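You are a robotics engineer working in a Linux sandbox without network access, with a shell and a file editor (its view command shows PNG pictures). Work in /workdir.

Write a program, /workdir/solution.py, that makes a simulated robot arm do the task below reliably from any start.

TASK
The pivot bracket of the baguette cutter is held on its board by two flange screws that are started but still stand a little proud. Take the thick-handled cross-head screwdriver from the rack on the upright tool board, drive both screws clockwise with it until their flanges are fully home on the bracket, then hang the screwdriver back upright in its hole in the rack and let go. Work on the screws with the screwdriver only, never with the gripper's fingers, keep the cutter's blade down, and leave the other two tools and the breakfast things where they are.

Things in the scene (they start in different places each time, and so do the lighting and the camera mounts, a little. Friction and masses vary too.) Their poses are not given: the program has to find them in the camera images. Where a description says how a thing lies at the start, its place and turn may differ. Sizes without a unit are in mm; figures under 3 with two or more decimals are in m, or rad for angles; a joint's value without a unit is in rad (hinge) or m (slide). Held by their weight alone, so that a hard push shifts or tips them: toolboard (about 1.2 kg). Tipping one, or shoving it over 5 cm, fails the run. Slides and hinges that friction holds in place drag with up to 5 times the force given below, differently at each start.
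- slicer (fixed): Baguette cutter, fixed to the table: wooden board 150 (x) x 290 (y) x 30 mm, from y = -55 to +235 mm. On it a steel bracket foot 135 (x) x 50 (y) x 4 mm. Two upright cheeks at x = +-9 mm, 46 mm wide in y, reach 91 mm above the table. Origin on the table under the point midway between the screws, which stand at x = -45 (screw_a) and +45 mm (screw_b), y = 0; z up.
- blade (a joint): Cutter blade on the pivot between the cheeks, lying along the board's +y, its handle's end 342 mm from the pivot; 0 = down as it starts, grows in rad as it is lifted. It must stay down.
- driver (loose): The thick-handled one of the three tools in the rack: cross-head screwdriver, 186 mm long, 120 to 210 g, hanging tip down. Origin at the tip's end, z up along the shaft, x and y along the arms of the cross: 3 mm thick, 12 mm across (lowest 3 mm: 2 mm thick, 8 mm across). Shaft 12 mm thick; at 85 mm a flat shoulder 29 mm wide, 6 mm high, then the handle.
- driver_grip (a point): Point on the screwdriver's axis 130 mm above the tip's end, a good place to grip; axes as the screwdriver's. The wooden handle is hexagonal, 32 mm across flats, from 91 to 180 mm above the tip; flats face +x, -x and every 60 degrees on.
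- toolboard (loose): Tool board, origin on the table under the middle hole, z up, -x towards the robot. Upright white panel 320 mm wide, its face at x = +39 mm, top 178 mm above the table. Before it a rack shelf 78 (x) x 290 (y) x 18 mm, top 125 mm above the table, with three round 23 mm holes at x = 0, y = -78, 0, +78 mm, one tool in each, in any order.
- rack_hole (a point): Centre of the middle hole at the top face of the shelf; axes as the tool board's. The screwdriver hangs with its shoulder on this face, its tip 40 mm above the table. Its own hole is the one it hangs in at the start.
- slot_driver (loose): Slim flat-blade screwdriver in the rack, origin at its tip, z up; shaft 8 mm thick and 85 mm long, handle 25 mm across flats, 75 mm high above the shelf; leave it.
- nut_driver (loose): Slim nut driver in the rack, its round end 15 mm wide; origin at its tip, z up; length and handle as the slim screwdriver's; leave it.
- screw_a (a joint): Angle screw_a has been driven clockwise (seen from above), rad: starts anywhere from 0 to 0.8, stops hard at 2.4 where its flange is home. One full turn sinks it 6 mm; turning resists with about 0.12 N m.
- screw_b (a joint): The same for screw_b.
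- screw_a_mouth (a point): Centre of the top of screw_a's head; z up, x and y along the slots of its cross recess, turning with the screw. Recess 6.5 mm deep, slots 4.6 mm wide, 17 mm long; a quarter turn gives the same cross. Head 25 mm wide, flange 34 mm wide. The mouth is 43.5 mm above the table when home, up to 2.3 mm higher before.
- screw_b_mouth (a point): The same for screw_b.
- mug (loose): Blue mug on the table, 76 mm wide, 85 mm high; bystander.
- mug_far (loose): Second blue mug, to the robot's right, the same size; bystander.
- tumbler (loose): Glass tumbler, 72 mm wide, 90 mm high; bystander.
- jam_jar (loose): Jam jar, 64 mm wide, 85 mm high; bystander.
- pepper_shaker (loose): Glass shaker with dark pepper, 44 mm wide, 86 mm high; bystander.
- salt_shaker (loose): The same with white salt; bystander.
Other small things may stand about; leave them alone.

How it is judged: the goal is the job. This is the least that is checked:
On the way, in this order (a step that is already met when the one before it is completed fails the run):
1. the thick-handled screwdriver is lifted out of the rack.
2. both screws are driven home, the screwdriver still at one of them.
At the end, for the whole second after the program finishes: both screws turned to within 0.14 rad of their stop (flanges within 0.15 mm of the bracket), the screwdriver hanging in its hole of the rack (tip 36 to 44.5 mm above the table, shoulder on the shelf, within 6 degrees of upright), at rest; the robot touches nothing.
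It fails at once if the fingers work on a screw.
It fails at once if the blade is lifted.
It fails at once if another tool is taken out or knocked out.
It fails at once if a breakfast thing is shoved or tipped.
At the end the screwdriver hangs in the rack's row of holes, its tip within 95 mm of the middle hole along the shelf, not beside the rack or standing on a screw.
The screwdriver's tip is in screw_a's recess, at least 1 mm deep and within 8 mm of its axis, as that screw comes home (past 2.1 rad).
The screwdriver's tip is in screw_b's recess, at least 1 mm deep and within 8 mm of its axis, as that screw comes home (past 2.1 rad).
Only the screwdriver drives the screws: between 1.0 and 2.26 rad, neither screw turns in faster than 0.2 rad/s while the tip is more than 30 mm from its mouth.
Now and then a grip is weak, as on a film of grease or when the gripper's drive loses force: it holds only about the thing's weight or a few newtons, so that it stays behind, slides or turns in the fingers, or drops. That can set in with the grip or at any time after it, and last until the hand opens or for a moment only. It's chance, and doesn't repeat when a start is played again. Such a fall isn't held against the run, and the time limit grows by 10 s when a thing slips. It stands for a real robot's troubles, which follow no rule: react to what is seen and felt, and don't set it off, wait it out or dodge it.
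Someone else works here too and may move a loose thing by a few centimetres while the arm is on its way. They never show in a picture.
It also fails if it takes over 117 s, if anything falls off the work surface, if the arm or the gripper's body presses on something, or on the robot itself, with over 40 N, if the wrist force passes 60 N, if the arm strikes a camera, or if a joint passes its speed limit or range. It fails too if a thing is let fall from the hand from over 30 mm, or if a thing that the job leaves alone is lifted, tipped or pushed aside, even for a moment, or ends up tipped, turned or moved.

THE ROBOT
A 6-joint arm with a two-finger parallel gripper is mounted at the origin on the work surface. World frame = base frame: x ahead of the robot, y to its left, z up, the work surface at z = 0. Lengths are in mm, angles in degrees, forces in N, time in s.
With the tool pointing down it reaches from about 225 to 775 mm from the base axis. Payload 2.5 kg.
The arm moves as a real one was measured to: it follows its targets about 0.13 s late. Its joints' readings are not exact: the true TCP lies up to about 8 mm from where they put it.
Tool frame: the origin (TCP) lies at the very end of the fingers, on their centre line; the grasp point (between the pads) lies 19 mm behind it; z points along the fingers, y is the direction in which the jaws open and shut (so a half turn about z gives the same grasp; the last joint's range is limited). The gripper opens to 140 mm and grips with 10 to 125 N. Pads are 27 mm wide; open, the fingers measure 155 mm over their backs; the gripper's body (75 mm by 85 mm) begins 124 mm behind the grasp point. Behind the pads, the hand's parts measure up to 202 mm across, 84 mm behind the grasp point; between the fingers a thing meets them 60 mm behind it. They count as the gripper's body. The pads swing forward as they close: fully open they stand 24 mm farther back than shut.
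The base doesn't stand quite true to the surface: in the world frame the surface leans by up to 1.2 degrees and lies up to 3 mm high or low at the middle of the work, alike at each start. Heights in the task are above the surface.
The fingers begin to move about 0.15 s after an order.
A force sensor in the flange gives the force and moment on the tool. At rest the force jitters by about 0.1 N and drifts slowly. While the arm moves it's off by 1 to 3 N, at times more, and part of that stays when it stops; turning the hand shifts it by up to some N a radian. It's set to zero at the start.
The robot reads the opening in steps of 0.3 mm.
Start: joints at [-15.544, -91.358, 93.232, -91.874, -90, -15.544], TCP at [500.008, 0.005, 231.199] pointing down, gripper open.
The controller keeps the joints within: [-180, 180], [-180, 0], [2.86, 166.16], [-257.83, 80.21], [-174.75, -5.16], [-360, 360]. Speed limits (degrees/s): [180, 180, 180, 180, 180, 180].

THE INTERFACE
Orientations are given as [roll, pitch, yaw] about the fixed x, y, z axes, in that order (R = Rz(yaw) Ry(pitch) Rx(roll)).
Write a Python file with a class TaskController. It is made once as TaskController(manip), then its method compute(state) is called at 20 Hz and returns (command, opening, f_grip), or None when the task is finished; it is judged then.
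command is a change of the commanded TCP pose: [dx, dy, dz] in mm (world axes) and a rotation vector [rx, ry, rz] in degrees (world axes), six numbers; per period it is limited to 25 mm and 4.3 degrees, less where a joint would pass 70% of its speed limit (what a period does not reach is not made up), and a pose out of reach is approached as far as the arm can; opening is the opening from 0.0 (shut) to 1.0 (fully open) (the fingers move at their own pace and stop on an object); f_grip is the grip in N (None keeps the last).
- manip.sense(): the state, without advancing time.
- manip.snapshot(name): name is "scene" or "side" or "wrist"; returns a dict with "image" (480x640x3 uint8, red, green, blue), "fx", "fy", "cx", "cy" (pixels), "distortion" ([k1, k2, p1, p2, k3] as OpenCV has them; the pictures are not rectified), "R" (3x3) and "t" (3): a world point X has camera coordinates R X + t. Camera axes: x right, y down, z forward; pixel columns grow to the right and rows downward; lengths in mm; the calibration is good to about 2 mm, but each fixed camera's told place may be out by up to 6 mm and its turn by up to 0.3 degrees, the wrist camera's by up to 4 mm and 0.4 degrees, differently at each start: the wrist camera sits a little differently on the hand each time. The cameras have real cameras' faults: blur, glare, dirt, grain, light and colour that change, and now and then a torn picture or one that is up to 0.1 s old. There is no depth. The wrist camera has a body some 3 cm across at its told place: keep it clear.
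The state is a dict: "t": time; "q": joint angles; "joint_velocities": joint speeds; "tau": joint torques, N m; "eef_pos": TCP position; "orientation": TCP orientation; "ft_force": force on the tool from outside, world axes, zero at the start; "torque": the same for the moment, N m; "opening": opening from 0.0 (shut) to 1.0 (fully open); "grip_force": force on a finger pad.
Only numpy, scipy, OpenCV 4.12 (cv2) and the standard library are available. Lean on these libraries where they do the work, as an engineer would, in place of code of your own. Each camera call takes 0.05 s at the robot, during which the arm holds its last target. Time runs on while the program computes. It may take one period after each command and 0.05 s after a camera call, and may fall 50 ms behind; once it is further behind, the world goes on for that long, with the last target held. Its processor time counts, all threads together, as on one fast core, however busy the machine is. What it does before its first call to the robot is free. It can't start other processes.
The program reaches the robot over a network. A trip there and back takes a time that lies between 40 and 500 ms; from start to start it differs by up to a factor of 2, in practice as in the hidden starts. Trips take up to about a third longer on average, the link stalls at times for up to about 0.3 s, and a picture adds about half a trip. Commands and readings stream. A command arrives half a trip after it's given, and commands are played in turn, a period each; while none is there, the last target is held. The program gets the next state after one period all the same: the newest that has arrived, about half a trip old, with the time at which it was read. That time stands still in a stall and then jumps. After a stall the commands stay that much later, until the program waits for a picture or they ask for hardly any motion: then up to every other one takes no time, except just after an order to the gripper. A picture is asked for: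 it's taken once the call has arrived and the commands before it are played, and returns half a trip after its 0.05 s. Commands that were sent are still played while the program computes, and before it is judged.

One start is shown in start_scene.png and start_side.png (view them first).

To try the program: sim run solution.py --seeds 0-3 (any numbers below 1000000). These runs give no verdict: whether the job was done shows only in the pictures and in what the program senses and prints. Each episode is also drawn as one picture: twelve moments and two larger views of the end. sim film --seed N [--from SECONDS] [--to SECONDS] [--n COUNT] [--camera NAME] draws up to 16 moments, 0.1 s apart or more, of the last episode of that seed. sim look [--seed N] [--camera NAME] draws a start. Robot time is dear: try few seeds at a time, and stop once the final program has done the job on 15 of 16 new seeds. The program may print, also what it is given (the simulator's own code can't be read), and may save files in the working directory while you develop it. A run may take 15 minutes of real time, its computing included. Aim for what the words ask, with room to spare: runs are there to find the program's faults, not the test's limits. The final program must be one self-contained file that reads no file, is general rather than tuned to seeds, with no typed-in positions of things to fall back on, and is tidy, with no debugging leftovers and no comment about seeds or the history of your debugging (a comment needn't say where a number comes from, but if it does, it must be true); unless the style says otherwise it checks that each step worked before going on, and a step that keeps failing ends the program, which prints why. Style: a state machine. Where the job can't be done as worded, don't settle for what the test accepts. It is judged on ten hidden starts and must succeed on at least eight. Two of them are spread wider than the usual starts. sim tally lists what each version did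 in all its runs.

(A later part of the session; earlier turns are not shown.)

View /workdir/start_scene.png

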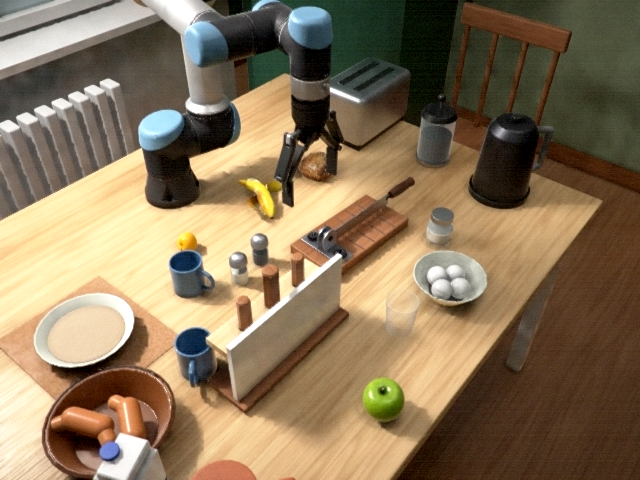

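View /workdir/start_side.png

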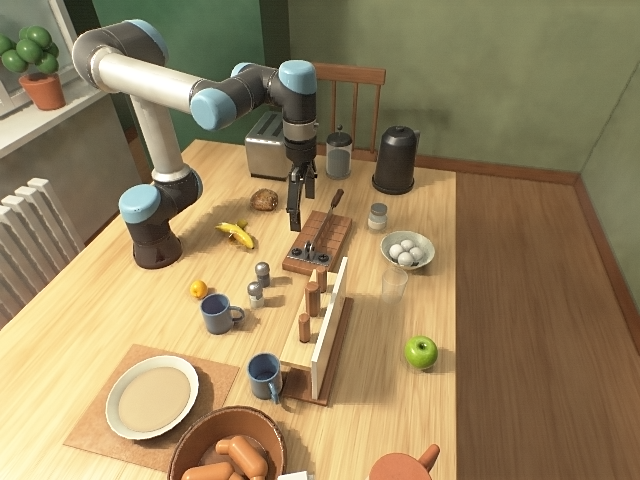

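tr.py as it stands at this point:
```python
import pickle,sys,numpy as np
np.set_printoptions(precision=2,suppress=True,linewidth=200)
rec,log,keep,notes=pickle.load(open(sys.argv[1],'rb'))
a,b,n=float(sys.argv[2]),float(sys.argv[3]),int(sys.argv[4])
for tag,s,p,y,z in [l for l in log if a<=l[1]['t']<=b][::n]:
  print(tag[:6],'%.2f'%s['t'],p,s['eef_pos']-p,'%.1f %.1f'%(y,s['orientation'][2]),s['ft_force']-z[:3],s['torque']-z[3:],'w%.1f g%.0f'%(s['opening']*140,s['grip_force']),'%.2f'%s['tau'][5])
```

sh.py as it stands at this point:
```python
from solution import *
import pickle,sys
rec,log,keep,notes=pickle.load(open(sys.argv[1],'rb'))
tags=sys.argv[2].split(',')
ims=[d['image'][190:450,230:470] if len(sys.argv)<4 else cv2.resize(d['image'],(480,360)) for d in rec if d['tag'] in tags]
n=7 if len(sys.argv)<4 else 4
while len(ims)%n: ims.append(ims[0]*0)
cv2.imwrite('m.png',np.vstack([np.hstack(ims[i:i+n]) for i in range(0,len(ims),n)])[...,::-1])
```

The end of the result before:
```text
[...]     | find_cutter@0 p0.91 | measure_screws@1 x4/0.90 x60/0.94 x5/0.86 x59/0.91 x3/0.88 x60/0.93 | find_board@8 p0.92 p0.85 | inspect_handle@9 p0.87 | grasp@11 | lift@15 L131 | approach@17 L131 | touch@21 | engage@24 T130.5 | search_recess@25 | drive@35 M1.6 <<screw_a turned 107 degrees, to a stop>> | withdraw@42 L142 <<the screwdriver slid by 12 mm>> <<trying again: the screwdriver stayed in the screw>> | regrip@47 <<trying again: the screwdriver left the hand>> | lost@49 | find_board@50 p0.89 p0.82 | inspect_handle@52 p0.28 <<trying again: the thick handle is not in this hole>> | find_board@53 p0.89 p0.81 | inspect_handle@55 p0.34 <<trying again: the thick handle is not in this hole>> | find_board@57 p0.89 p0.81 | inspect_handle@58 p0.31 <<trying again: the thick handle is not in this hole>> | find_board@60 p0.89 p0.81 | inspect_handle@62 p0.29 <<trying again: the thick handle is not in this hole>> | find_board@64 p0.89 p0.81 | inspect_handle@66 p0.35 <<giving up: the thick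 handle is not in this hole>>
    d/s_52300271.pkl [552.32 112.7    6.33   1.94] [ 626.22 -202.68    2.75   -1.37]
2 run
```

```bash
cd /workdir; sim film --seed 19 --from 55 --to 67 --n 12 --camera wrist; python3 tr.py d/s_64258717.pkl 29 43 6; python3 tr.py d/s_64258717.pkl 56 66 4;  python3 tr.py d/s_89416530.pkl 62.5 67.5 2; python3 tr.py d/s_89416530.pkl 23.5 29 3; ls -t pics | head -3
```

```text
picture: /workdir/pics/part_0_19.png
engage 29.02 [415.08 126.77 179.66] [-0.06  0.01  1.8 ] 78.4 78.4 [ 0.12 -0.16  0.14] [ 0.01  0.01 -0.  ] w30.1 g98 -0.01
engage 29.32 [415.08 126.77 178.26] [0.05 0.03 1.8 ] 78.4 78.4 [-1.34  0.43  6.85] [0.06 0.65 0.  ] w30.1 g98 0.01
search 29.60 [414.95 126.77 178.28] [0.47 0.01 1.3 ] 78.4 78.4 [-2.28  0.44 14.22] [ 0.    1.03 -0.01] w30.1 g99 -0.04
search 29.92 [414.67 126.77 178.4 ] [0.83 0.03 0.85] 78.4 78.4 [-2.99  0.17 17.71] [ 0.02  1.32 -0.  ] w30.1 g100 -0.00
search 30.22 [414.46 126.77 178.52] [0.89 0.01 0.78] 73.9 78.4 [-1.96 -0.01 16.08] [-0.    0.86 -0.01] w30.1 g100 0.01
search 30.52 [414.37 126.77 178.64] [ 0.78 -0.01  0.73] 61.0 77.9 [-0.89 -0.08 14.19] [-0.04  0.42  0.01] w30.1 g99 1.34
search 30.78 [414.37 126.77 178.33] [ 0.8  -0.05  1.15] 50.6 68.3 [-0.1  -0.53 12.85] [-0.13 -0.21 -0.  ] w30.1 g99 -0.00
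search 31.06 [414.37 126.77 178.3 ] [ 0.83 -0.06  1.1 ] 44.1 57.3 [ 0.28  0.04 13.91] [-0.13 -0.19  0.01] w30.1 g99 -0.07
search 31.38 [414.37 126.77 178.21] [ 0.84 -0.02  1.1 ] 42.5 47.5 [ 0.54 -0.   13.05] [-0.05 -0.33  0.02] w30.1 g99 -0.20
search 31.72 [414.37 126.77 178.13] [ 0.86 -0.03  1.1 ] 45.8 42.8 [ 0.68  0.59 13.62] [-0.07 -0.33 -0.  ] w30.1 g99 -0.21
search 32.02 [414.37 126.77 178.15] [ 0.85 -0.01  1.03] 53.7 43.8 [ 0.6   0.79 14.31] [ 0.01 -0.21  0.  ] w30.1 g99 -0.23
search 32.31 [414.37 126.77 178.27] [0.78 0.05 0.85] 65.1 49.4 [-0.46  0.18 15.23] [0.18 0.12 0.  ] w30.1 g99 -0.20
search 32.61 [414.37 126.77 178.15] [0.74 0.06 1.02] 78.4 58.5 [-0.41  0.1  14.43] [ 0.16  0.   -0.03] w30.1 g99 -0.31
search 32.83 [414.37 126.77 178.27] [ 0.77 -0.01  1.01] 91.6 67.4 [-1.    0.28 15.12] [-0.08  0.08 -0.01] w30.1 g99 -0.16
search 33.20 [414.37 126.77 178.39] [0.74 0.02 0.83] 103.0 83.7 [-0.82  0.05 14.83] [ 0.09  0.27 -0.02] w30.1 g99 -0.02
search 33.52 [414.36 126.77 178.  ] [0.52 0.08 1.1 ] 111.0 97.0 [-0.96  0.33 12.15] [ 0.22  0.43 -0.02] w30.1 g99 0.07
search 33.82 [414.43 126.81 177.28] [0.31 0.18 1.05] 114.3 107.0 [1.58 1.32 2.53] [ 0.69 -0.94 -0.02] w30.1 g98 0.16
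search 34.12 [414.5  126.91 177.01] [0.14 0.1  1.1 ] 113.0 113.0 [0.22 0.81 4.74] [ 0.67 -0.3  -0.01] w30.1 g98 0.15
search 34.41 [414.5  126.99 176.37] [0.2  0.08 1.1 ] 110.8 114.1 [-0.69  0.66  5.93] [ 0.59  0.07 -0.01] w30.1 g99 0.26
search 34.73 [414.49 127.05 176.08] [0.35 0.06 1.1 ] 106.0 112.4 [-1.73 -0.01 10.77] [0.44 0.49 0.01] w30.1 g99 0.16
search 34.98 [414.42 127.07 175.93] [0.57 0.08 1.1 ] 103.1 109.5 [-2.    0.13 13.76] [0.34 0.62 0.  ] w30.1 g99 0.14
search 35.28 [414.37 127.07 176.05] [0.76 0.11 0.91] 106.1 104.9 [-1.85  0.4  14.75] [0.35 0.41 0.  ] w30.1 g100 -0.19
search 35.59 [414.36 127.09 176.17] [0.78 0.11 0.78] 115.9 103.5 [-0.65  0.09 14.76] [ 0.39  0.12 -0.  ] w30.1 g100 -0.32
search 35.91 [414.36 127.11 175.89] [0.64 0.1  1.08] 128.8 108.9 [-1.16  0.74 14.26] [ 0.38  0.35 -0.03] w30.1 g100 -0.31
search 36.21 [414.22 127.11 175.89] [0.59 0.09 0.99] 134.9 120.2 [-2.93 -0.12 16.31] [ 0.28  1.23 -0.05] w30.1 g100 -0.11
search 36.52 [413.92 127.13 176.01] [0.88 0.2  0.77] 131.6 132.1 [-2.66  0.83 15.71] [ 0.73  0.96 -0.01] w30.1 g100 0.44
search 36.78 [413.81 127.29 176.13] [0.92 0.16 0.71] 120.4 134.7 [-1.43  0.96 14.65] [ 0.96  0.55 -0.02] w30.1 g100 0.44
search 37.12 [413.77 127.43 176.25] [ 0.62 -0.02  0.63] 106.2 128.0 [-1.82  0.08 14.12] [0.58 0.63 0.02] w30.1 g99 0.34
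search 37.41 [413.66 127.43 175.8 ] [ 0.59 -0.02  1.13] 94.8 115.6 [-1.21 -0.04 12.52] [ 0.28  0.3  -0.02] w30.1 g99 0.15
search 37.70 [413.7  127.43 175.82] [0.97 0.05 1.11] 91.1 102.2 [ 0.74  0.37 14.05] [ 0.21 -0.66  0.  ] w30.1 g99 -0.22
search 37.99 [413.95 127.43 175.82] [0.96 0.03 1.13] 96.6 93.1 [ 3.67  0.01 11.13] [ 0.25 -1.88 -0.02] w30.1 g99 -0.38
search 38.23 [414.4  127.43 175.82] [0.63 0.04 1.12] 109.0 91.5 [ 3.3   0.26 11.03] [ 0.26 -1.97 -0.03] w30.1 g99 -0.43
search 38.58 [414.72 127.45 175.82] [0.52 0.09 1.1 ] 123.1 99.4 [ 2.47  0.17 12.65] [ 0.47 -1.38 -0.04] w30.1 g99 -0.31
search 38.86 [415.02 127.59 175.82] [0.66 0.16 1.15] 133.0 111.5 [ 2.51  1.48 12.44] [ 1.12 -1.52 -0.06] w30.1 g99 -0.08
search 39.23 [415.36 127.92 175.82] [0.75 0.1  1.21] 132.4 127.6 [ 2.77  2.31 13.33] [ 1.64 -1.48 -0.06] w30.1 g99 0.19
search 39.50 [415.54 128.22 175.92] [ 0.62 -0.12  1.06] 117.4 134.2 [ 0.9   1.24 15.04] [ 1.25 -0.61 -0.03] w30.1 g100 0.39
search 39.81 [415.6  128.41 176.04] [ 0.86 -0.08  0.96] 102.4 127.2 [ 0.88  1.55 14.62] [ 0.97 -0.68  0.  ] w30.1 g100 0.20
search 40.11 [415.76 128.56 175.93] [ 0.88 -0.04  1.11] 87.4 112.3 [ 2.22  0.52 12.02] [ 0.69 -1.19 -0.02] w30.1 g99 0.14
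search 40.42 [416.69 125.42 175.83] [-0.13  3.18  1.1 ] 78.4 96.9 [ 1.41  0.95 10.13] [ 0.38 -0.99 -0.01] w30.1 g99 0.08
search 40.66 [417.19 127.54 175.46] [-0.77  0.68  1.1 ] 78.4 84.8 [0.29 0.96 7.72] [ 0.31 -0.68 -0.01] w30.1 g99 -0.27
search 40.98 [415.49 129.13 174.7 ] [ 1.65 -2.74  1.1 ] 78.4 78.5 [0.95 3.22 1.15] [ 1.21 -0.5  -0.02] w30.1 g98 -0.06
search 41.31 [413.12 128.41 174.49] [ 3.89 -0.13  0.72] 78.4 78.4 [1.49 0.43 0.33] [ 0.16 -0.92 -0.02] w30.1 g98 0.06
drive 41.60 [412.93 128.24 174.45] [2.65 0.88 0.49] 76.1 78.4 [5.63 0.16 0.31] [ 0.15 -2.82 -0.01] w30.1 g98 -0.04
drive 41.83 [413.54 129.39 174.23] [ 0.98 -0.97  0.89] 62.6 78.4 [ 9.46  1.71 -2.22] [ 0.71 -4.59 -0.03] w30.1 g98 0.01
drive 42.22 [414.42 130.51 174.  ] [ 0.46 -1.79  1.13] 49.1 68.9 [ 9.91 -0.76  0.28] [-0.26 -4.73  0.05] w30.1 g99 0.17
drive 42.44 [415.54 131.32 173.78] [-0.1  -2.07  1.24] 35.6 58.8 [ 8.52 -2.36  1.58] [-1.26 -4.37  0.13] w30.1 g99 0.20
drive 42.81 [416.88 131.68 173.55] [-0.56 -1.64  1.15] 22.1 42.7 [ 5.72 -5.31  4.08] [-2.47 -3.09  0.13] w30.1 g99 0.22
withdr 56.12 [418.96 125.65 171.93] [0.   0.01 0.97] -48.7 -48.7 [ 0.22 -0.35  1.09] [ 0.03 -0.   -0.01] w33.9 g0 0.00
regrip 56.33 [418.96 125.65 171.53] [-0.01  0.01  0.62] -48.7 -48.7 [ 0.21 -0.25  1.01] [0.01 0.   0.01] w33.9 g0 -0.03
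regrip 56.47 [418.96 125.65 170.95] [-0.01  0.01  1.  ] -48.7 -48.7 [ 0.4  -0.2   0.66] [ 0.01  0.   -0.  ] w33.9 g0 0.03
regrip 56.72 [418.96 125.65 170.68] [0.   0.01 1.  ] -48.7 -48.7 [ 0.2  -0.11  0.91] [ 0.01  0.01 -0.  ] w33.9 g0 -0.01
regrip 56.92 [418.96 125.65 170.03] [-0.01  0.01  1.  ] -48.7 -48.7 [ 0.41 -0.29  1.14] [ 0.03  0.   -0.01] w33.9 g0 -0.04
regrip 57.11 [418.96 125.65 169.93] [-0.01  0.01  0.86] -48.7 -48.7 [ 0.45 -0.3   1.33] [ 0.02  0.   -0.01] w33.9 g0 -0.02
regrip 57.32 [418.95 125.66 170.19] [0. 0. 0.] -48.7 -48.7 [ 0.24 -0.38  1.2 ] [ 0.02  0.01 -0.  ] w33.9 g0 -0.01
regrip 57.52 [418.95 125.66 170.19] [-0.    0.01 -0.25] -48.7 -48.7 [ 0.29 -0.33  1.33] [0.02 0.   0.  ] w33.9 g0 -0.02
regrip 57.71 [418.95 125.66 170.18] [-0.01  0.01 -0.16] -48.7 -48.7 [ 0.24 -0.48  1.24] [0.03 0.01 0.01] w33.9 g0 0.04
regrip 57.91 [418.95 125.66 170.16] [-0.    0.01  0.02] -48.7 -48.7 [-0.13 -0.27  1.12] [0.03 0.   0.  ] w39.9 g0 -0.02
regrip 58.09 [418.95 125.66 170.16] [-0.01  0.01  0.02] -48.7 -48.7 [ 0.43 -0.36  1.27] [ 0.02  0.01 -0.01] w39.9 g0 0.07
regrip 58.27 [418.95 125.66 170.16] [-0.    0.01  0.  ] -48.7 -48.7 [ 0.29 -0.4   1.43] [ 0.02  0.01 -0.01] w39.9 g0 0.01
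regrip 58.49 [418.95 125.66 170.56] [ 0.21  0.05 -0.13] -48.7 -48.7 [ 0.17 -0.07  5.18] [ 0.16  0.06 -0.  ] w30.1 g98 -0.03
withdr 58.68 [418.95 125.66 176.4 ] [ 0.21  0.05 -5.97] -48.7 -48.7 [ 0.2  -0.06  5.19] [ 0.16  0.05 -0.01] w30.1 g98 0.03
withdr 58.83 [418.95 125.66 184.08] [  0.17   0.06 -13.61] -48.7 -48.7 [0.57 0.05 3.28] [ 0.19 -0.08 -0.01] w30.1 g98 -0.01
withdr 59.10 [418.95 125.66 184.56] [ -0.14   0.06 -11.79] -48.7 -48.7 [-0.16 -0.02 -0.47] [ 0.14 -0.03  0.01] w30.1 g98 -0.02
withdr 59.33 [418.95 125.66 184.56] [-0.03  0.01 -2.98] -48.7 -48.7 [ 0.15 -0.23  0.03] [ 0.03 -0.01  0.01] w30.1 g98 -0.04
withdr 59.98 [418.95 125.66 184.56] [-0.08  0.01 -0.1 ] -48.7 -48.7 [-0.19 -0.4  -0.69] [ 0.02  0.   -0.  ] w30.1 g98 -0.02
withdr 60.14 [418.95 125.66 183.84] [-0.08  0.01  0.62] -48.7 -48.7 [-0.02  0.01 -0.07] [-0.01 -0.    0.01] w30.1 g98 -0.05
withdr 60.37 [418.95 125.66 182.66] [-0.08  0.01  1.8 ] -48.7 -48.7 [-0.21 -0.03 -0.04] [ 0.01  0.   -0.  ] w30.1 g98 -0.02
withdr 60.58 [418.95 125.66 182.12] [-0.07  0.01  1.8 ] -48.7 -48.7 [0.14 0.06 0.16] [-0.   -0.01 -0.  ] w30.1 g98 0.00
withdr 60.76 [418.95 125.66 180.99] [-0.09  0.01  1.8 ] -48.7 -48.7 [ 0.25 -0.02  0.51] [ 0.01 -0.    0.  ] w30.1 g98 -0.09
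withdr 60.97 [418.95 125.66 180.39] [-0.07  0.01  1.8 ] -48.7 -48.7 [ 0.42 -0.08  0.37] [-0.    0.01 -0.01] w30.1 g98 -0.02
withdr 61.16 [418.95 125.66 179.34] [-0.08  0.01  1.8 ] -48.7 -48.7 [ 0.47 -0.03  0.29] [-0.    0.01 -0.01] w30.1 g98 0.04
withdr 61.25 [418.95 125.66 179.03] [-0.09  0.01  1.8 ] -48.7 -48.7 [ 0.38 -0.21  0.28] [ 0.01  0.01 -0.01] w30.1 g98 -0.05
withdr 61.58 [418.95 125.66 177.73] [-0.09  0.01  1.8 ] -48.7 -48.7 [0.34 0.16 0.53] [ 0.01  0.   -0.  ] w30.1 g98 -0.06
withdr 61.77 [418.95 125.66 177.25] [-0.08  0.01  1.8 ] -48.7 -48.7 [-0.06  0.12  0.71] [0.01 0.01 0.  ] w30.1 g98 -0.08
withdr 61.92 [418.95 125.66 176.61] [-0.07  0.01  1.8 ] -48.7 -48.7 [-0.06 -0.32  0.77] [ 0.01 -0.   -0.01] w30.1 g98 0.01
withdr 62.12 [418.95 125.66 175.6 ] [-0.09  0.01  1.8 ] -48.7 -48.7 [-0.23 -0.01  0.3 ] [-0. -0.  0.] w30.1 g98 0.01
withdr 62.37 [418.95 125.66 174.79] [-0.07  0.01  1.8 ] -48.7 -48.7 [ 0.14 -0.14  0.77] [0.01 0.   0.01] w30.1 g98 -0.03
withdr 62.55 [418.95 125.66 173.84] [-0.09  0.01  1.8 ] -48.7 -48.7 [ 0.19 -0.28  0.47] [ 0.01  0.01 -0.  ] w30.1 g98 -0.01
withdr 62.71 [418.95 125.66 173.33] [-0.07  0.01  1.8 ] -48.7 -48.7 [ 0.   -0.2   0.52] [0.01 0.01 0.  ] w31.6 g15 0.00
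withdr 62.98 [418.95 125.66 172.2 ] [ 0.04 -0.    1.8 ] -48.7 -48.7 [-0.34 -0.21  2.77] [-0.01  0.06  0.01] w31.9 g12 -0.03
withdr 63.11 [418.95 125.66 171.86] [ 0.04 -0.    1.8 ] -48.7 -48.7 [-0.32 -0.4   2.95] [-0.01  0.05  0.01] w31.9 g12 0.01
withdr 63.38 [418.95 125.66 170.65] [0.04 0.01 1.8 ] -48.7 -48.7 [0.03 0.05 3.09] [-0.01  0.05  0.01] w31.9 g12 -0.04
withdr 63.54 [418.95 125.66 170.56] [ 0.04 -0.    1.51] -48.7 -48.7 [-0.24  0.11  3.12] [-0.02  0.06  0.01] w31.9 g12 0.08
withdr 63.76 [418.95 125.66 170.56] [ 0.04 -0.    0.43] -48.7 -48.7 [0.15 0.03 2.99] [-0.02  0.06 -0.  ] w31.9 g12 0.04
regrip 63.92 [418.99 125.66 170.8 ] [ 0.    0.   -0.14] -48.7 -48.7 [-0.   -0.16  2.97] [-0.02  0.05  0.01] w31.9 g12 -0.05
regrip 64.16 [418.99 125.66 170.7 ] [ 0.    0.   -0.04] -48.7 -48.7 [ 0.02 -0.2   2.71] [-0.    0.04  0.  ] w31.9 g12 -0.00
regrip 64.38 [418.99 125.66 170.16] [-0.    0.01  0.64] -48.7 -48.7 [ 0.   -0.08  1.74] [ 0.01 -0.01  0.01] w39.9 g0 -0.05
regrip 64.56 [418.99 125.66 170.16] [-0.   0.   0.6] -48.7 -48.7 [0.21 0.14 2.  ] [0.   0.   0.01] w39.9 g0 -0.05
regrip 64.78 [418.99 125.66 170.16] [-0.02  0.01  0.06] -48.7 -48.7 [-0.03 -0.21  1.76] [0.01 0.02 0.  ] w39.9 g0 0.07
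lost 64.96 [418.99 125.66 175.5 ] [-0.01  0.01 -5.34] -48.7 -48.7 [ 0.12 -0.23  1.65] [ 0.01  0.01 -0.  ] w5.3 g0 0.05
lost 65.14 [418.99 125.66 208.82] [ -0.01   0.01 -38.67] -48.7 -48.7 [ 0.26 -0.3   1.69] [ 0.01  0.   -0.  ] w0.0 g0 0.03
lost 65.37 [418.99 125.66 251.52] [ -0.19   0.01 -79.2 ] -48.7 -48.7 [0.12 0.06 0.65] [-0.01 -0.    0.  ] w0.0 g0 0.04
lost 65.56 [418.99 125.66 278.6 ] [ -0.05   0.01 -83.3 ] -48.7 -48.7 [ 0.57 -0.73  1.39] [-0.01  0.01 -0.  ] w0.0 g0 0.00
find_b 65.65 [424.06 116.54 283.92] [ -4.94   9.12 -70.7 ] -47.4 -48.7 [ 0.07 -0.02  2.05] [-0.01  0.01 -0.  ] w0.0 g0 0.01
find_b 65.98 [443.95  80.74 299.31] [-24.56  44.91 -27.98] -42.0 -48.7 [ 0.25 -0.1   2.72] [ 0.    0.01 -0.  ] w0.0 g0 -0.03
engage 62.51 [543.52  11.55 176.88] [-0.07  0.03  1.8 ] 78.3 78.3 [0.71 0.06 0.73] [ 0.01 -0.07  0.01] w29.9 g98 -0.01
engage 62.62 [543.52  11.55 176.46] [-0.06  0.03  1.8 ] 78.3 78.3 [ 0.32 -0.02  0.72] [ 0.02 -0.07  0.  ] w29.9 g98 -0.01
engage 62.72 [543.52  11.55 176.12] [-0.03  0.02  1.8 ] 78.3 78.3 [-0.06  0.15  2.64] [0.05 0.13 0.  ] w29.9 g98 0.05
engage 62.81 [543.52  11.55 175.77] [0.04 0.01 1.8 ] 78.3 78.3 [ 0.6  -0.3   1.26] [-0.01 -0.19  0.01] w29.9 g98 -0.01
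engage 62.92 [543.52  11.55 175.14] [0.08 0.07 1.64] 78.3 78.3 [1.29 0.21 0.76] [ 0.16 -0.46  0.01] w29.9 g98 0.01
engage 62.99 [543.52  11.55 175.14] [0.09 0.07 1.34] 78.3 78.3 [1.66 0.07 0.72] [ 0.16 -0.47  0.  ] w29.9 g98 -0.02
engage 63.12 [543.52  11.55 175.14] [0.09 0.08 0.87] 78.3 78.3 [1.18 0.34 0.84] [ 0.15 -0.47  0.01] w29.9 g98 0.04
regrip 63.23 [543.52  11.55 174.94] [0.1  0.08 0.57] 78.3 78.3 [1.54 0.18 0.79] [ 0.16 -0.48  0.01] w29.9 g98 0.00
regrip 63.33 [543.52  11.55 174.54] [0.09 0.08 0.66] 78.3 78.3 [1.36 0.36 0.72] [ 0.17 -0.49  0.  ] w29.9 g98 0.04
regrip 63.42 [543.52  11.55 174.14] [0.09 0.08 0.99] 78.3 78.3 [1.36 0.3  0.64] [ 0.17 -0.48 -0.01] w29.9 g98 0.04
regrip 63.52 [543.52  11.55 173.95] [0.1  0.08 1.  ] 78.3 78.3 [1.23 0.02 0.76] [ 0.16 -0.48  0.01] w29.9 g98 -0.00
regrip 63.62 [543.52  11.55 173.67] [0.1  0.08 1.  ] 78.3 78.3 [1.07 0.14 1.01] [ 0.17 -0.48  0.  ] w29.9 g98 0.02
regrip 63.72 [543.63  11.62 174.54] [ 0.03 -0.01 -0.06] 78.3 78.3 [0.56 0.22 4.92] [ 0.25 -0.02  0.  ] w29.9 g98 -0.04
regrip 63.82 [543.63  11.62 174.54] [ 0.08 -0.02 -0.12] 78.3 78.3 [-0.12  0.6   7.16] [0.3  0.27 0.  ] w29.9 g99 0.04
regrip 63.92 [543.63  11.62 174.54] [ 0.12 -0.02 -0.18] 78.3 78.3 [-0.93  0.31  9.14] [0.34 0.51 0.01] w29.9 g99 -0.04
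regrip 63.98 [543.63  11.62 174.62] [ 0.07  0.06 -0.12] 78.3 78.3 [0.33 0.09 3.95] [0.24 0.08 0.01] w29.9 g98 -0.01
regrip 64.11 [543.63  11.62 174.97] [ 0.02  0.05 -0.46] 78.3 78.3 [ 0.18 -0.31  2.13] [-0.01  0.    0.02] w37.6 g0 0.00
regrip 64.17 [543.63  11.62 175.05] [-0.01  0.01 -0.53] 78.3 78.3 [ 0.2  -0.34  1.84] [-0.01  0.01  0.  ] w39.9 g0 0.01
regrip 64.31 [543.63  11.62 175.05] [-0.01  0.   -0.5 ] 78.3 78.3 [ 0.2  -0.54  2.09] [-0.01  0.01  0.01] w39.9 g0 0.02
regrip 64.31 [543.63  11.62 175.05] [-0.01  0.   -0.5 ] 78.3 78.3 [ 0.2  -0.54  2.09] [-0.01  0.01  0.01] w39.9 g0 0.02
regrip 64.53 [543.63  11.62 175.05] [-0.01 -0.   -0.06] 78.3 78.3 [ 0.11 -0.2   2.04] [-0.02  0.02  0.  ] w39.9 g0 -0.03
regrip 64.62 [543.63  11.62 175.05] [ 0.04 -0.01  0.02] 78.3 78.3 [-1.02 -0.48 11.87] [ 0.03  0.37 -0.  ] w30.9 g48 0.02
regrip 64.72 [543.63  11.62 175.11] [ 0.2  -0.02  0.28] 78.3 78.3 [-0.11 -0.01  5.61] [0.08 0.07 0.  ] w29.9 g98 -0.02
regrip 64.79 [543.63  11.62 175.39] [ 0.2  -0.02  0.  ] 78.3 78.3 [-0.25 -0.29  5.61] [0.08 0.07 0.01] w29.9 g98 -0.06
drive 64.91 [543.64  11.62 175.41] [ 0.18 -0.03 -0.02] 76.0 78.3 [-0.16 -0.12  5.68] [0.08 0.06 0.01] w29.9 g98 -0.02
drive 65.01 [543.67  11.63 175.34] [ 0.16 -0.04  0.06] 71.5 78.3 [ 0.64 -0.35  4.9 ] [-0.12 -0.33  0.  ] w29.9 g98 0.04
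drive 65.12 [543.69  11.64 175.3 ] [-0.03 -0.03 -0.08] 73.5 78.3 [-0.19 -0.09  1.72] [-0.02 -0.06 -0.  ] w31.6 g19 -0.00
drive 65.21 [543.69  11.64 175.3 ] [-0.09 -0.01 -0.04] 78.3 77.8 [-0.12  0.14  0.97] [-0.02 -0.02  0.01] w31.9 g11 1.28
drive 65.31 [543.69  11.64 175.3 ] [-0.05 -0.01  0.01] 78.3 74.8 [0.26 0.17 1.53] [-0.02 -0.11  0.02] w31.9 g10 0.36
drive 65.39 [543.69  11.64 175.3 ] [ 0.01 -0.01  0.02] 78.3 72.0 [ 0.28 -0.41  1.72] [-0.02 -0.13 -0.  ] w31.9 g10 -3.81
drive 65.48 [543.69  11.64 175.3 ] [ 0.01 -0.01  0.01] 78.3 74.5 [-0.22  0.05  2.48] [-0.01  0.    0.01] w31.9 g10 0.69
drive 65.62 [543.69  11.64 175.3 ] [ 0.15 -0.05  0.22] 78.3 77.7 [-0.98 -0.66  4.02] [-0.07  0.11  0.02] w29.9 g98 0.48
regrip 65.72 [543.87  11.59 175.57] [-0.   -0.01 -0.  ] 78.3 78.1 [ 0.6  -0.46  4.25] [-0.03 -0.06  0.02] w29.9 g98 0.13
regrip 65.74 [543.87  11.59 175.57] [-0.   -0.01 -0.  ] 78.3 78.2 [ 0.47 -0.29  4.17] [-0.04 -0.06  0.02] w29.9 g98 0.10
regrip 65.92 [543.87  11.59 175.57] [-0.   -0.01  0.  ] 78.3 78.3 [ 0.5  -0.35  4.52] [-0.04 -0.06  0.01] w29.9 g98 -0.02
regrip 66.00 [543.87  11.59 175.49] [-0.   -0.01  0.08] 78.3 78.3 [ 0.48 -0.31  4.33] [-0.03 -0.06 -0.  ] w29.9 g98 0.02
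regrip 66.12 [543.87  11.59 175.13] [ 0.04 -0.02  0.5 ] 78.3 78.3 [ 0.48 -0.22  2.26] [-0.03 -0.1   0.01] w29.9 g98 0.05
regrip 66.20 [543.87  11.59 175.05] [-0.01 -0.    0.52] 78.3 78.3 [ 0.26 -0.08  1.47] [-0.01  0.02  0.  ] w37.6 g0 0.03
regrip 66.32 [543.87  11.59 175.05] [-0.01 -0.    0.52] 78.3 78.3 [0.28 0.05 1.45] [-0.   -0.01  0.  ] w39.9 g0 -0.04
regrip 66.36 [543.87  11.59 175.05] [-0.01  0.    0.51] 78.3 78.3 [ 0.09 -0.04  1.39] [-0.01 -0.01  0.01] w39.9 g0 0.04
regrip 66.36 [543.87  11.59 175.05] [-0.01  0.    0.51] 78.3 78.3 [ 0.09 -0.04  1.39] [-0.01 -0.01  0.01] w39.9 g0 0.04
regrip 66.61 [543.87  11.59 175.05] [-0.01  0.    0.07] 78.3 78.3 [ 0.37 -0.01  1.27] [ 0.   -0.    0.01] w39.9 g0 -0.07
regrip 66.70 [543.87  11.59 175.05] [-0.04  0.01  0.01] 78.3 78.3 [-0.26  0.24  1.28] [-0.08 -0.46  0.01] w32.1 g2 0.02
regrip 66.81 [543.87  11.59 175.25] [ 0.25 -0.06  0.18] 78.3 78.3 [ 0.68 -0.24  5.31] [-0.02 -0.05  0.01] w29.9 g98 -0.04
regrip 66.92 [543.87  11.59 175.45] [ 0.26 -0.06 -0.01] 78.3 78.3 [ 0.53 -0.19  5.43] [-0.02 -0.07  0.01] w29.9 g98 -0.01
drive 66.93 [543.9   11.6  175.38] [ 0.22 -0.08  0.06] 73.8 78.3 [ 0.84 -0.28  5.39] [-0.03 -0.06  0.02] w29.9 g98 0.00
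drive 67.11 [543.93  11.61 175.3 ] [ 0.19 -0.09  0.14] 69.3 78.3 [ 0.78 -0.36  5.56] [-0.02 -0.06  0.02] w29.9 g98 0.04
drive 67.21 [543.97  11.62 175.23] [ 0.15 -0.1   0.23] 64.8 78.3 [ 0.62 -0.26  4.85] [-0.03 -0.12  0.01] w29.9 g98 -0.02
drive 67.32 [544.    11.63 175.15] [ 0.04 -0.08  0.37] 60.3 77.8 [ 0.15 -0.33  2.66] [-0.03 -0.16 -0.  ] w29.9 g98 1.30
drive 67.41 [544.03  11.63 175.08] [-0.04 -0.06  0.44] 55.8 75.1 [-0.03  0.02  3.56] [-0.01  0.03 -0.  ] w29.9 g98 0.44
grasp 23.51 [ 605.24 -233.98  194.64] [ 0.06 -0.04 33.74] -22.0 -22.0 [-0.63  0.33  0.55] [0.01 0.01 0.01] w56.0 g0 0.02
grasp 23.67 [ 605.24 -233.98  183.37] [ 0.05 -0.04 31.67] -22.0 -22.0 [0.37 0.66 1.  ] [ 0.01 -0.   -0.01] w56.0 g0 0.00
grasp 23.82 [ 605.24 -233.98  175.46] [ 0.03 -0.02 26.28] -22.0 -22.0 [ 0.36 -0.68  0.35] [ 0.03  0.01 -0.01] w56.0 g0 0.05
grasp 23.97 [ 605.24 -233.98  172.48] [ 0.   -0.01 16.94] -22.0 -22.0 [ 0.74 -0.26 -0.74] [-0.    0.01 -0.01] w56.0 g0 -0.01
grasp 24.11 [ 605.24 -233.98  172.48] [-0.03  0.01  7.6 ] -22.0 -22.0 [0.37 0.07 0.39] [ 0.01  0.   -0.  ] w56.0 g0 0.03
grasp 24.26 [ 605.24 -233.98  172.48] [-0.03  0.01  1.66] -22.0 -22.0 [ 0.34  0.05 -0.21] [ 0.    0.   -0.01] w56.0 g0 0.06
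grasp 24.43 [ 605.24 -233.98  172.48] [-0.03  0.01  0.08] -22.0 -22.0 [0.51 0.26 0.24] [ 0.02  0.   -0.01] w56.0 g0 -0.03
grasp 24.55 [ 605.24 -233.98  172.48] [-0.    0.    0.01] -22.0 -22.0 [-0.01  0.1  -0.07] [-0.01  0.01  0.01] w56.0 g0 -0.04
grasp 24.72 [ 605.24 -233.98  172.48] [-0. -0.  0.] -22.0 -22.0 [ 0.11 -0.01  0.01] [-0.    0.    0.01] w56.0 g0 -0.06
grasp 24.87 [ 605.24 -233.98  172.48] [-0. -0. -0.] -22.0 -22.0 [ 0.05 -0.15  0.12] [-0. -0.  0.] w56.0 g0 0.05
grasp 24.98 [ 605.24 -233.98  172.48] [ 0.06 -0.02  0.06] -22.0 -22.0 [ 0.68 -1.97 10.59] [-0.71  0.34  0.02] w30.6 g63 0.06
lift 25.17 [ 605.24 -233.98  181.34] [ 0.16 -0.14 -8.51] -22.0 -22.0 [0.68 0.04 2.65] [ 0.01 -0.09  0.  ] w29.9 g99 -0.05
lift 25.31 [ 605.24 -233.98  196.1 ] [  0.02  -0.03 -23.57] -22.0 -22.0 [-0.    0.11  0.18] [-0.04 -0.02 -0.  ] w31.9 g8 0.06
lift 25.48 [ 605.24 -233.98  200.48] [ -0.17   0.07 -24.21] -22.0 -22.0 [ 0.06  0.02 -1.76] [-0.08  0.03 -0.  ] w31.9 g6 -0.05
lift 25.62 [ 605.24 -233.98  200.48] [ -0.02  -0.03 -11.33] -22.0 -22.0 [ 0.   -0.33 -0.6 ] [-0.08  0.02  0.01] w31.9 g4 0.03
lift 25.77 [ 605.24 -233.98  200.48] [ 0.12 -0.11 -1.61] -22.0 -22.0 [ 0.11  0.11 -0.11] [-0.07  0.02  0.  ] w31.6 g6 -0.04
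lift 26.22 [ 605.24 -233.98  200.48] [-0.03 -0.02 -0.05] -22.0 -22.0 [-0.01 -0.18 -1.16] [-0.1  -0.    0.01] w31.6 g6 0.05
lift 26.35 [ 605.24 -233.98  200.12] [-0.02 -0.02  0.31] -22.0 -22.0 [ 0.19 -0.24 -1.17] [-0.1  -0.01  0.  ] w31.6 g6 0.07
lift 26.49 [ 605.24 -233.98  199.04] [-0.03 -0.02  1.39] -22.0 -22.0 [ 0.01 -0.32 -1.13] [-0.1   0.    0.01] w31.6 g6 0.00
lift 26.66 [ 605.24 -233.98  198.54] [ 0.01 -0.05  1.8 ] -22.0 -22.0 [-0.22 -0.49 -0.13] [-0.1  -0.02  0.  ] w31.6 g6 0.03
lift 26.81 [ 605.24 -233.98  197.89] [ 0.02 -0.05  1.61] -22.0 -22.0 [-0.21 -0.33  0.22] [-0.08  0.01 -0.  ] w31.6 g6 0.02
lift 26.94 [ 605.24 -233.98  196.99] [ 0.   -0.05  1.8 ] -22.0 -22.0 [-0.11  0.12  0.27] [-0.07  0.02 -0.  ] w31.6 g7 0.03
lift 27.11 [ 605.24 -233.98  196.47] [ 0.02 -0.05  1.8 ] -22.0 -22.0 [-0.21 -0.14  0.42] [-0.06  0.02  0.  ] w31.6 g7 0.02
lift 27.21 [ 605.24 -233.98  195.84] [ 0.02 -0.05  1.8 ] -22.0 -22.0 [-0.12 -0.14 -0.12] [-0.08  0.02  0.  ] w31.6 g7 0.01
lift 27.41 [ 605.24 -233.98  194.97] [ 0.02 -0.05  1.8 ] -22.0 -22.0 [-0.1  -0.11  0.12] [-0.07  0.03  0.  ] w31.6 g7 0.01
lift 27.52 [ 605.24 -233.98  194.49] [ 0.02 -0.05  1.8 ] -22.0 -22.0 [ 0.23 -0.37  0.14] [-0.07  0.03 -0.  ] w31.6 g7 -0.01
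lift 27.71 [ 605.24 -233.98  193.65] [ 0.01 -0.05  1.75] -22.0 -22.0 [ 0.09 -0.22  0.29] [-0.07  0.02 -0.  ] w31.6 g6 -0.02
lift 27.85 [ 605.24 -233.98  193.48] [ 0.01 -0.05  1.31] -22.0 -22.0 [-0.06 -0.24  0.62] [-0.06  0.02 -0.  ] w31.6 g6 -0.03
lift 28.01 [ 605.24 -233.98  193.48] [ 0.02 -0.05  0.63] -22.0 -22.0 [ 0.16 -0.05  0.4 ] [-0.06  0.02 -0.  ] w31.6 g6 0.01
lift 28.17 [ 605.24 -233.98  193.48] [ 0.   -0.04  0.11] -22.0 -22.0 [-0.08 -0.01  0.47] [-0.06  0.02  0.01] w31.6 g6 0.04
lift 28.29 [ 605.24 -233.98  193.48] [ 0.01 -0.05  0.06] -22.0 -22.0 [ 0.15 -0.1   0.59] [-0.06  0.03  0.01] w31.6 g6 0.00
lift 28.45 [ 605.24 -233.98  193.48] [ 0.01 -0.03  0.05] -22.0 -22.0 [ 0.1   0.01 -0.01] [0.01 0.   0.  ] w35.6 g0 0.02
lift 28.61 [ 605.24 -233.98  198.29] [-0.    0.   -4.81] -22.0 -22.0 [-0.04 -0.01 -0.15] [-0.01  0.01  0.  ] w56.0 g0 0.03
lift 28.76 [ 605.24 -233.98  217.9 ] [ -0.     0.   -24.42] -22.0 -22.0 [-0.01 -0.14 -0.03] [-0. -0.  0.] w56.0 g0 -0.07
lift 28.91 [ 605.24 -233.98  241.56] [ -0.11   0.07 -46.85] -22.0 -22.0 [-0.43 -0.36 -1.02] [-0.01 -0.   -0.  ] w56.0 g0 0.03
part_0_19.png
film_41_20.png
film_41_19.png
```

View /workdir/pics/part_0_19.png

```bash
cd /workdir; cat > weak.py <<'E'
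import pickle,glob,sys,numpy as np
for f in sorted(glob.glob('d/[rs]_*')):
  rec,log,keep,notes=pickle.load(open(f,'rb'))
  ev=[(round(s['t'],1),tag[:5],round(s['grip_force'])) for tag,s,p,y,z in log if 25<s['opening']*140<33.5 and s['grip_force']<60 and tag not in('grasp','release','regrip')]
  if len(ev)>3: print(f,len(ev),ev[:3],ev[-2:])
E
python3 weak.py; python3 sh.py d/s_64258717.pkl find_board big; cp m.png m0.png; python3 sh.py d/s_64258717.pkl lift,approach,withdraw; cp m.png m1.png
```

View /workdir/m1.png

View /workdir/pics/film_41_20.png

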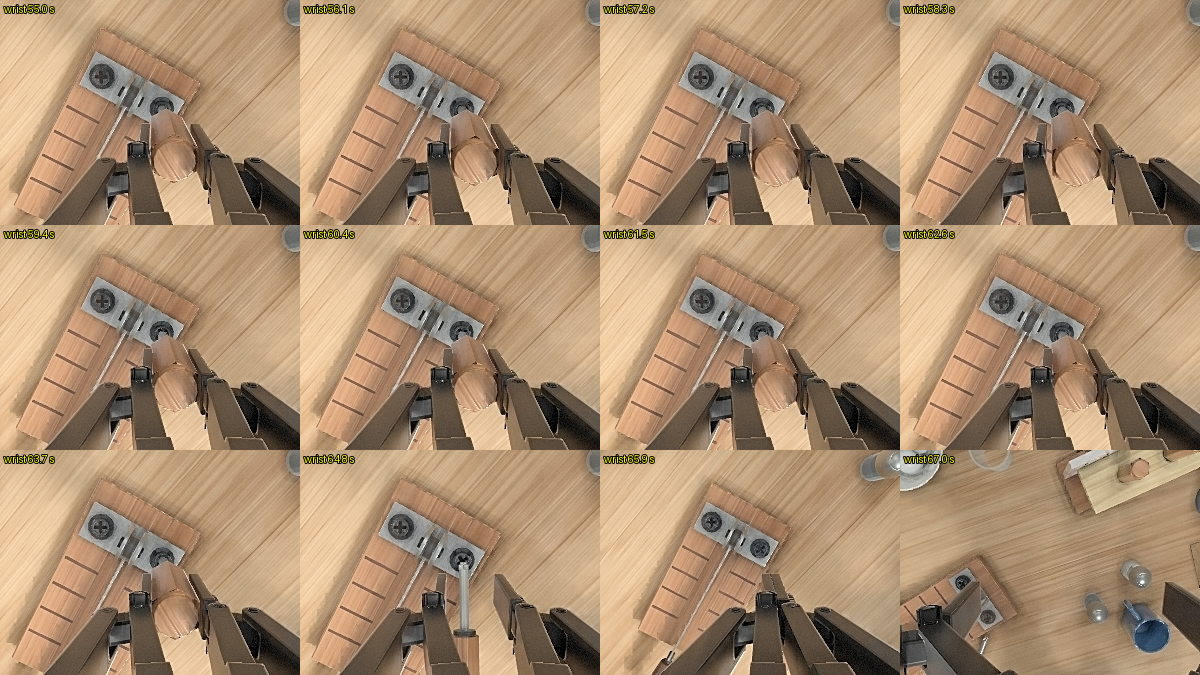

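```text
d/s_64258717.pkl 23 [(62.7, 'withd', 40), (62.7, 'withd', 15), (62.8, 'withd', 12)] [(63.8, 'withd', 12), (66.3, 'find_', 0)]
d/s_89416530.pkl 68 [(25.3, 'lift', 13), (25.3, 'lift', 8), (25.4, 'lift', 6)] [(65.5, 'drive', 10), (65.5, 'drive', 10)]
```

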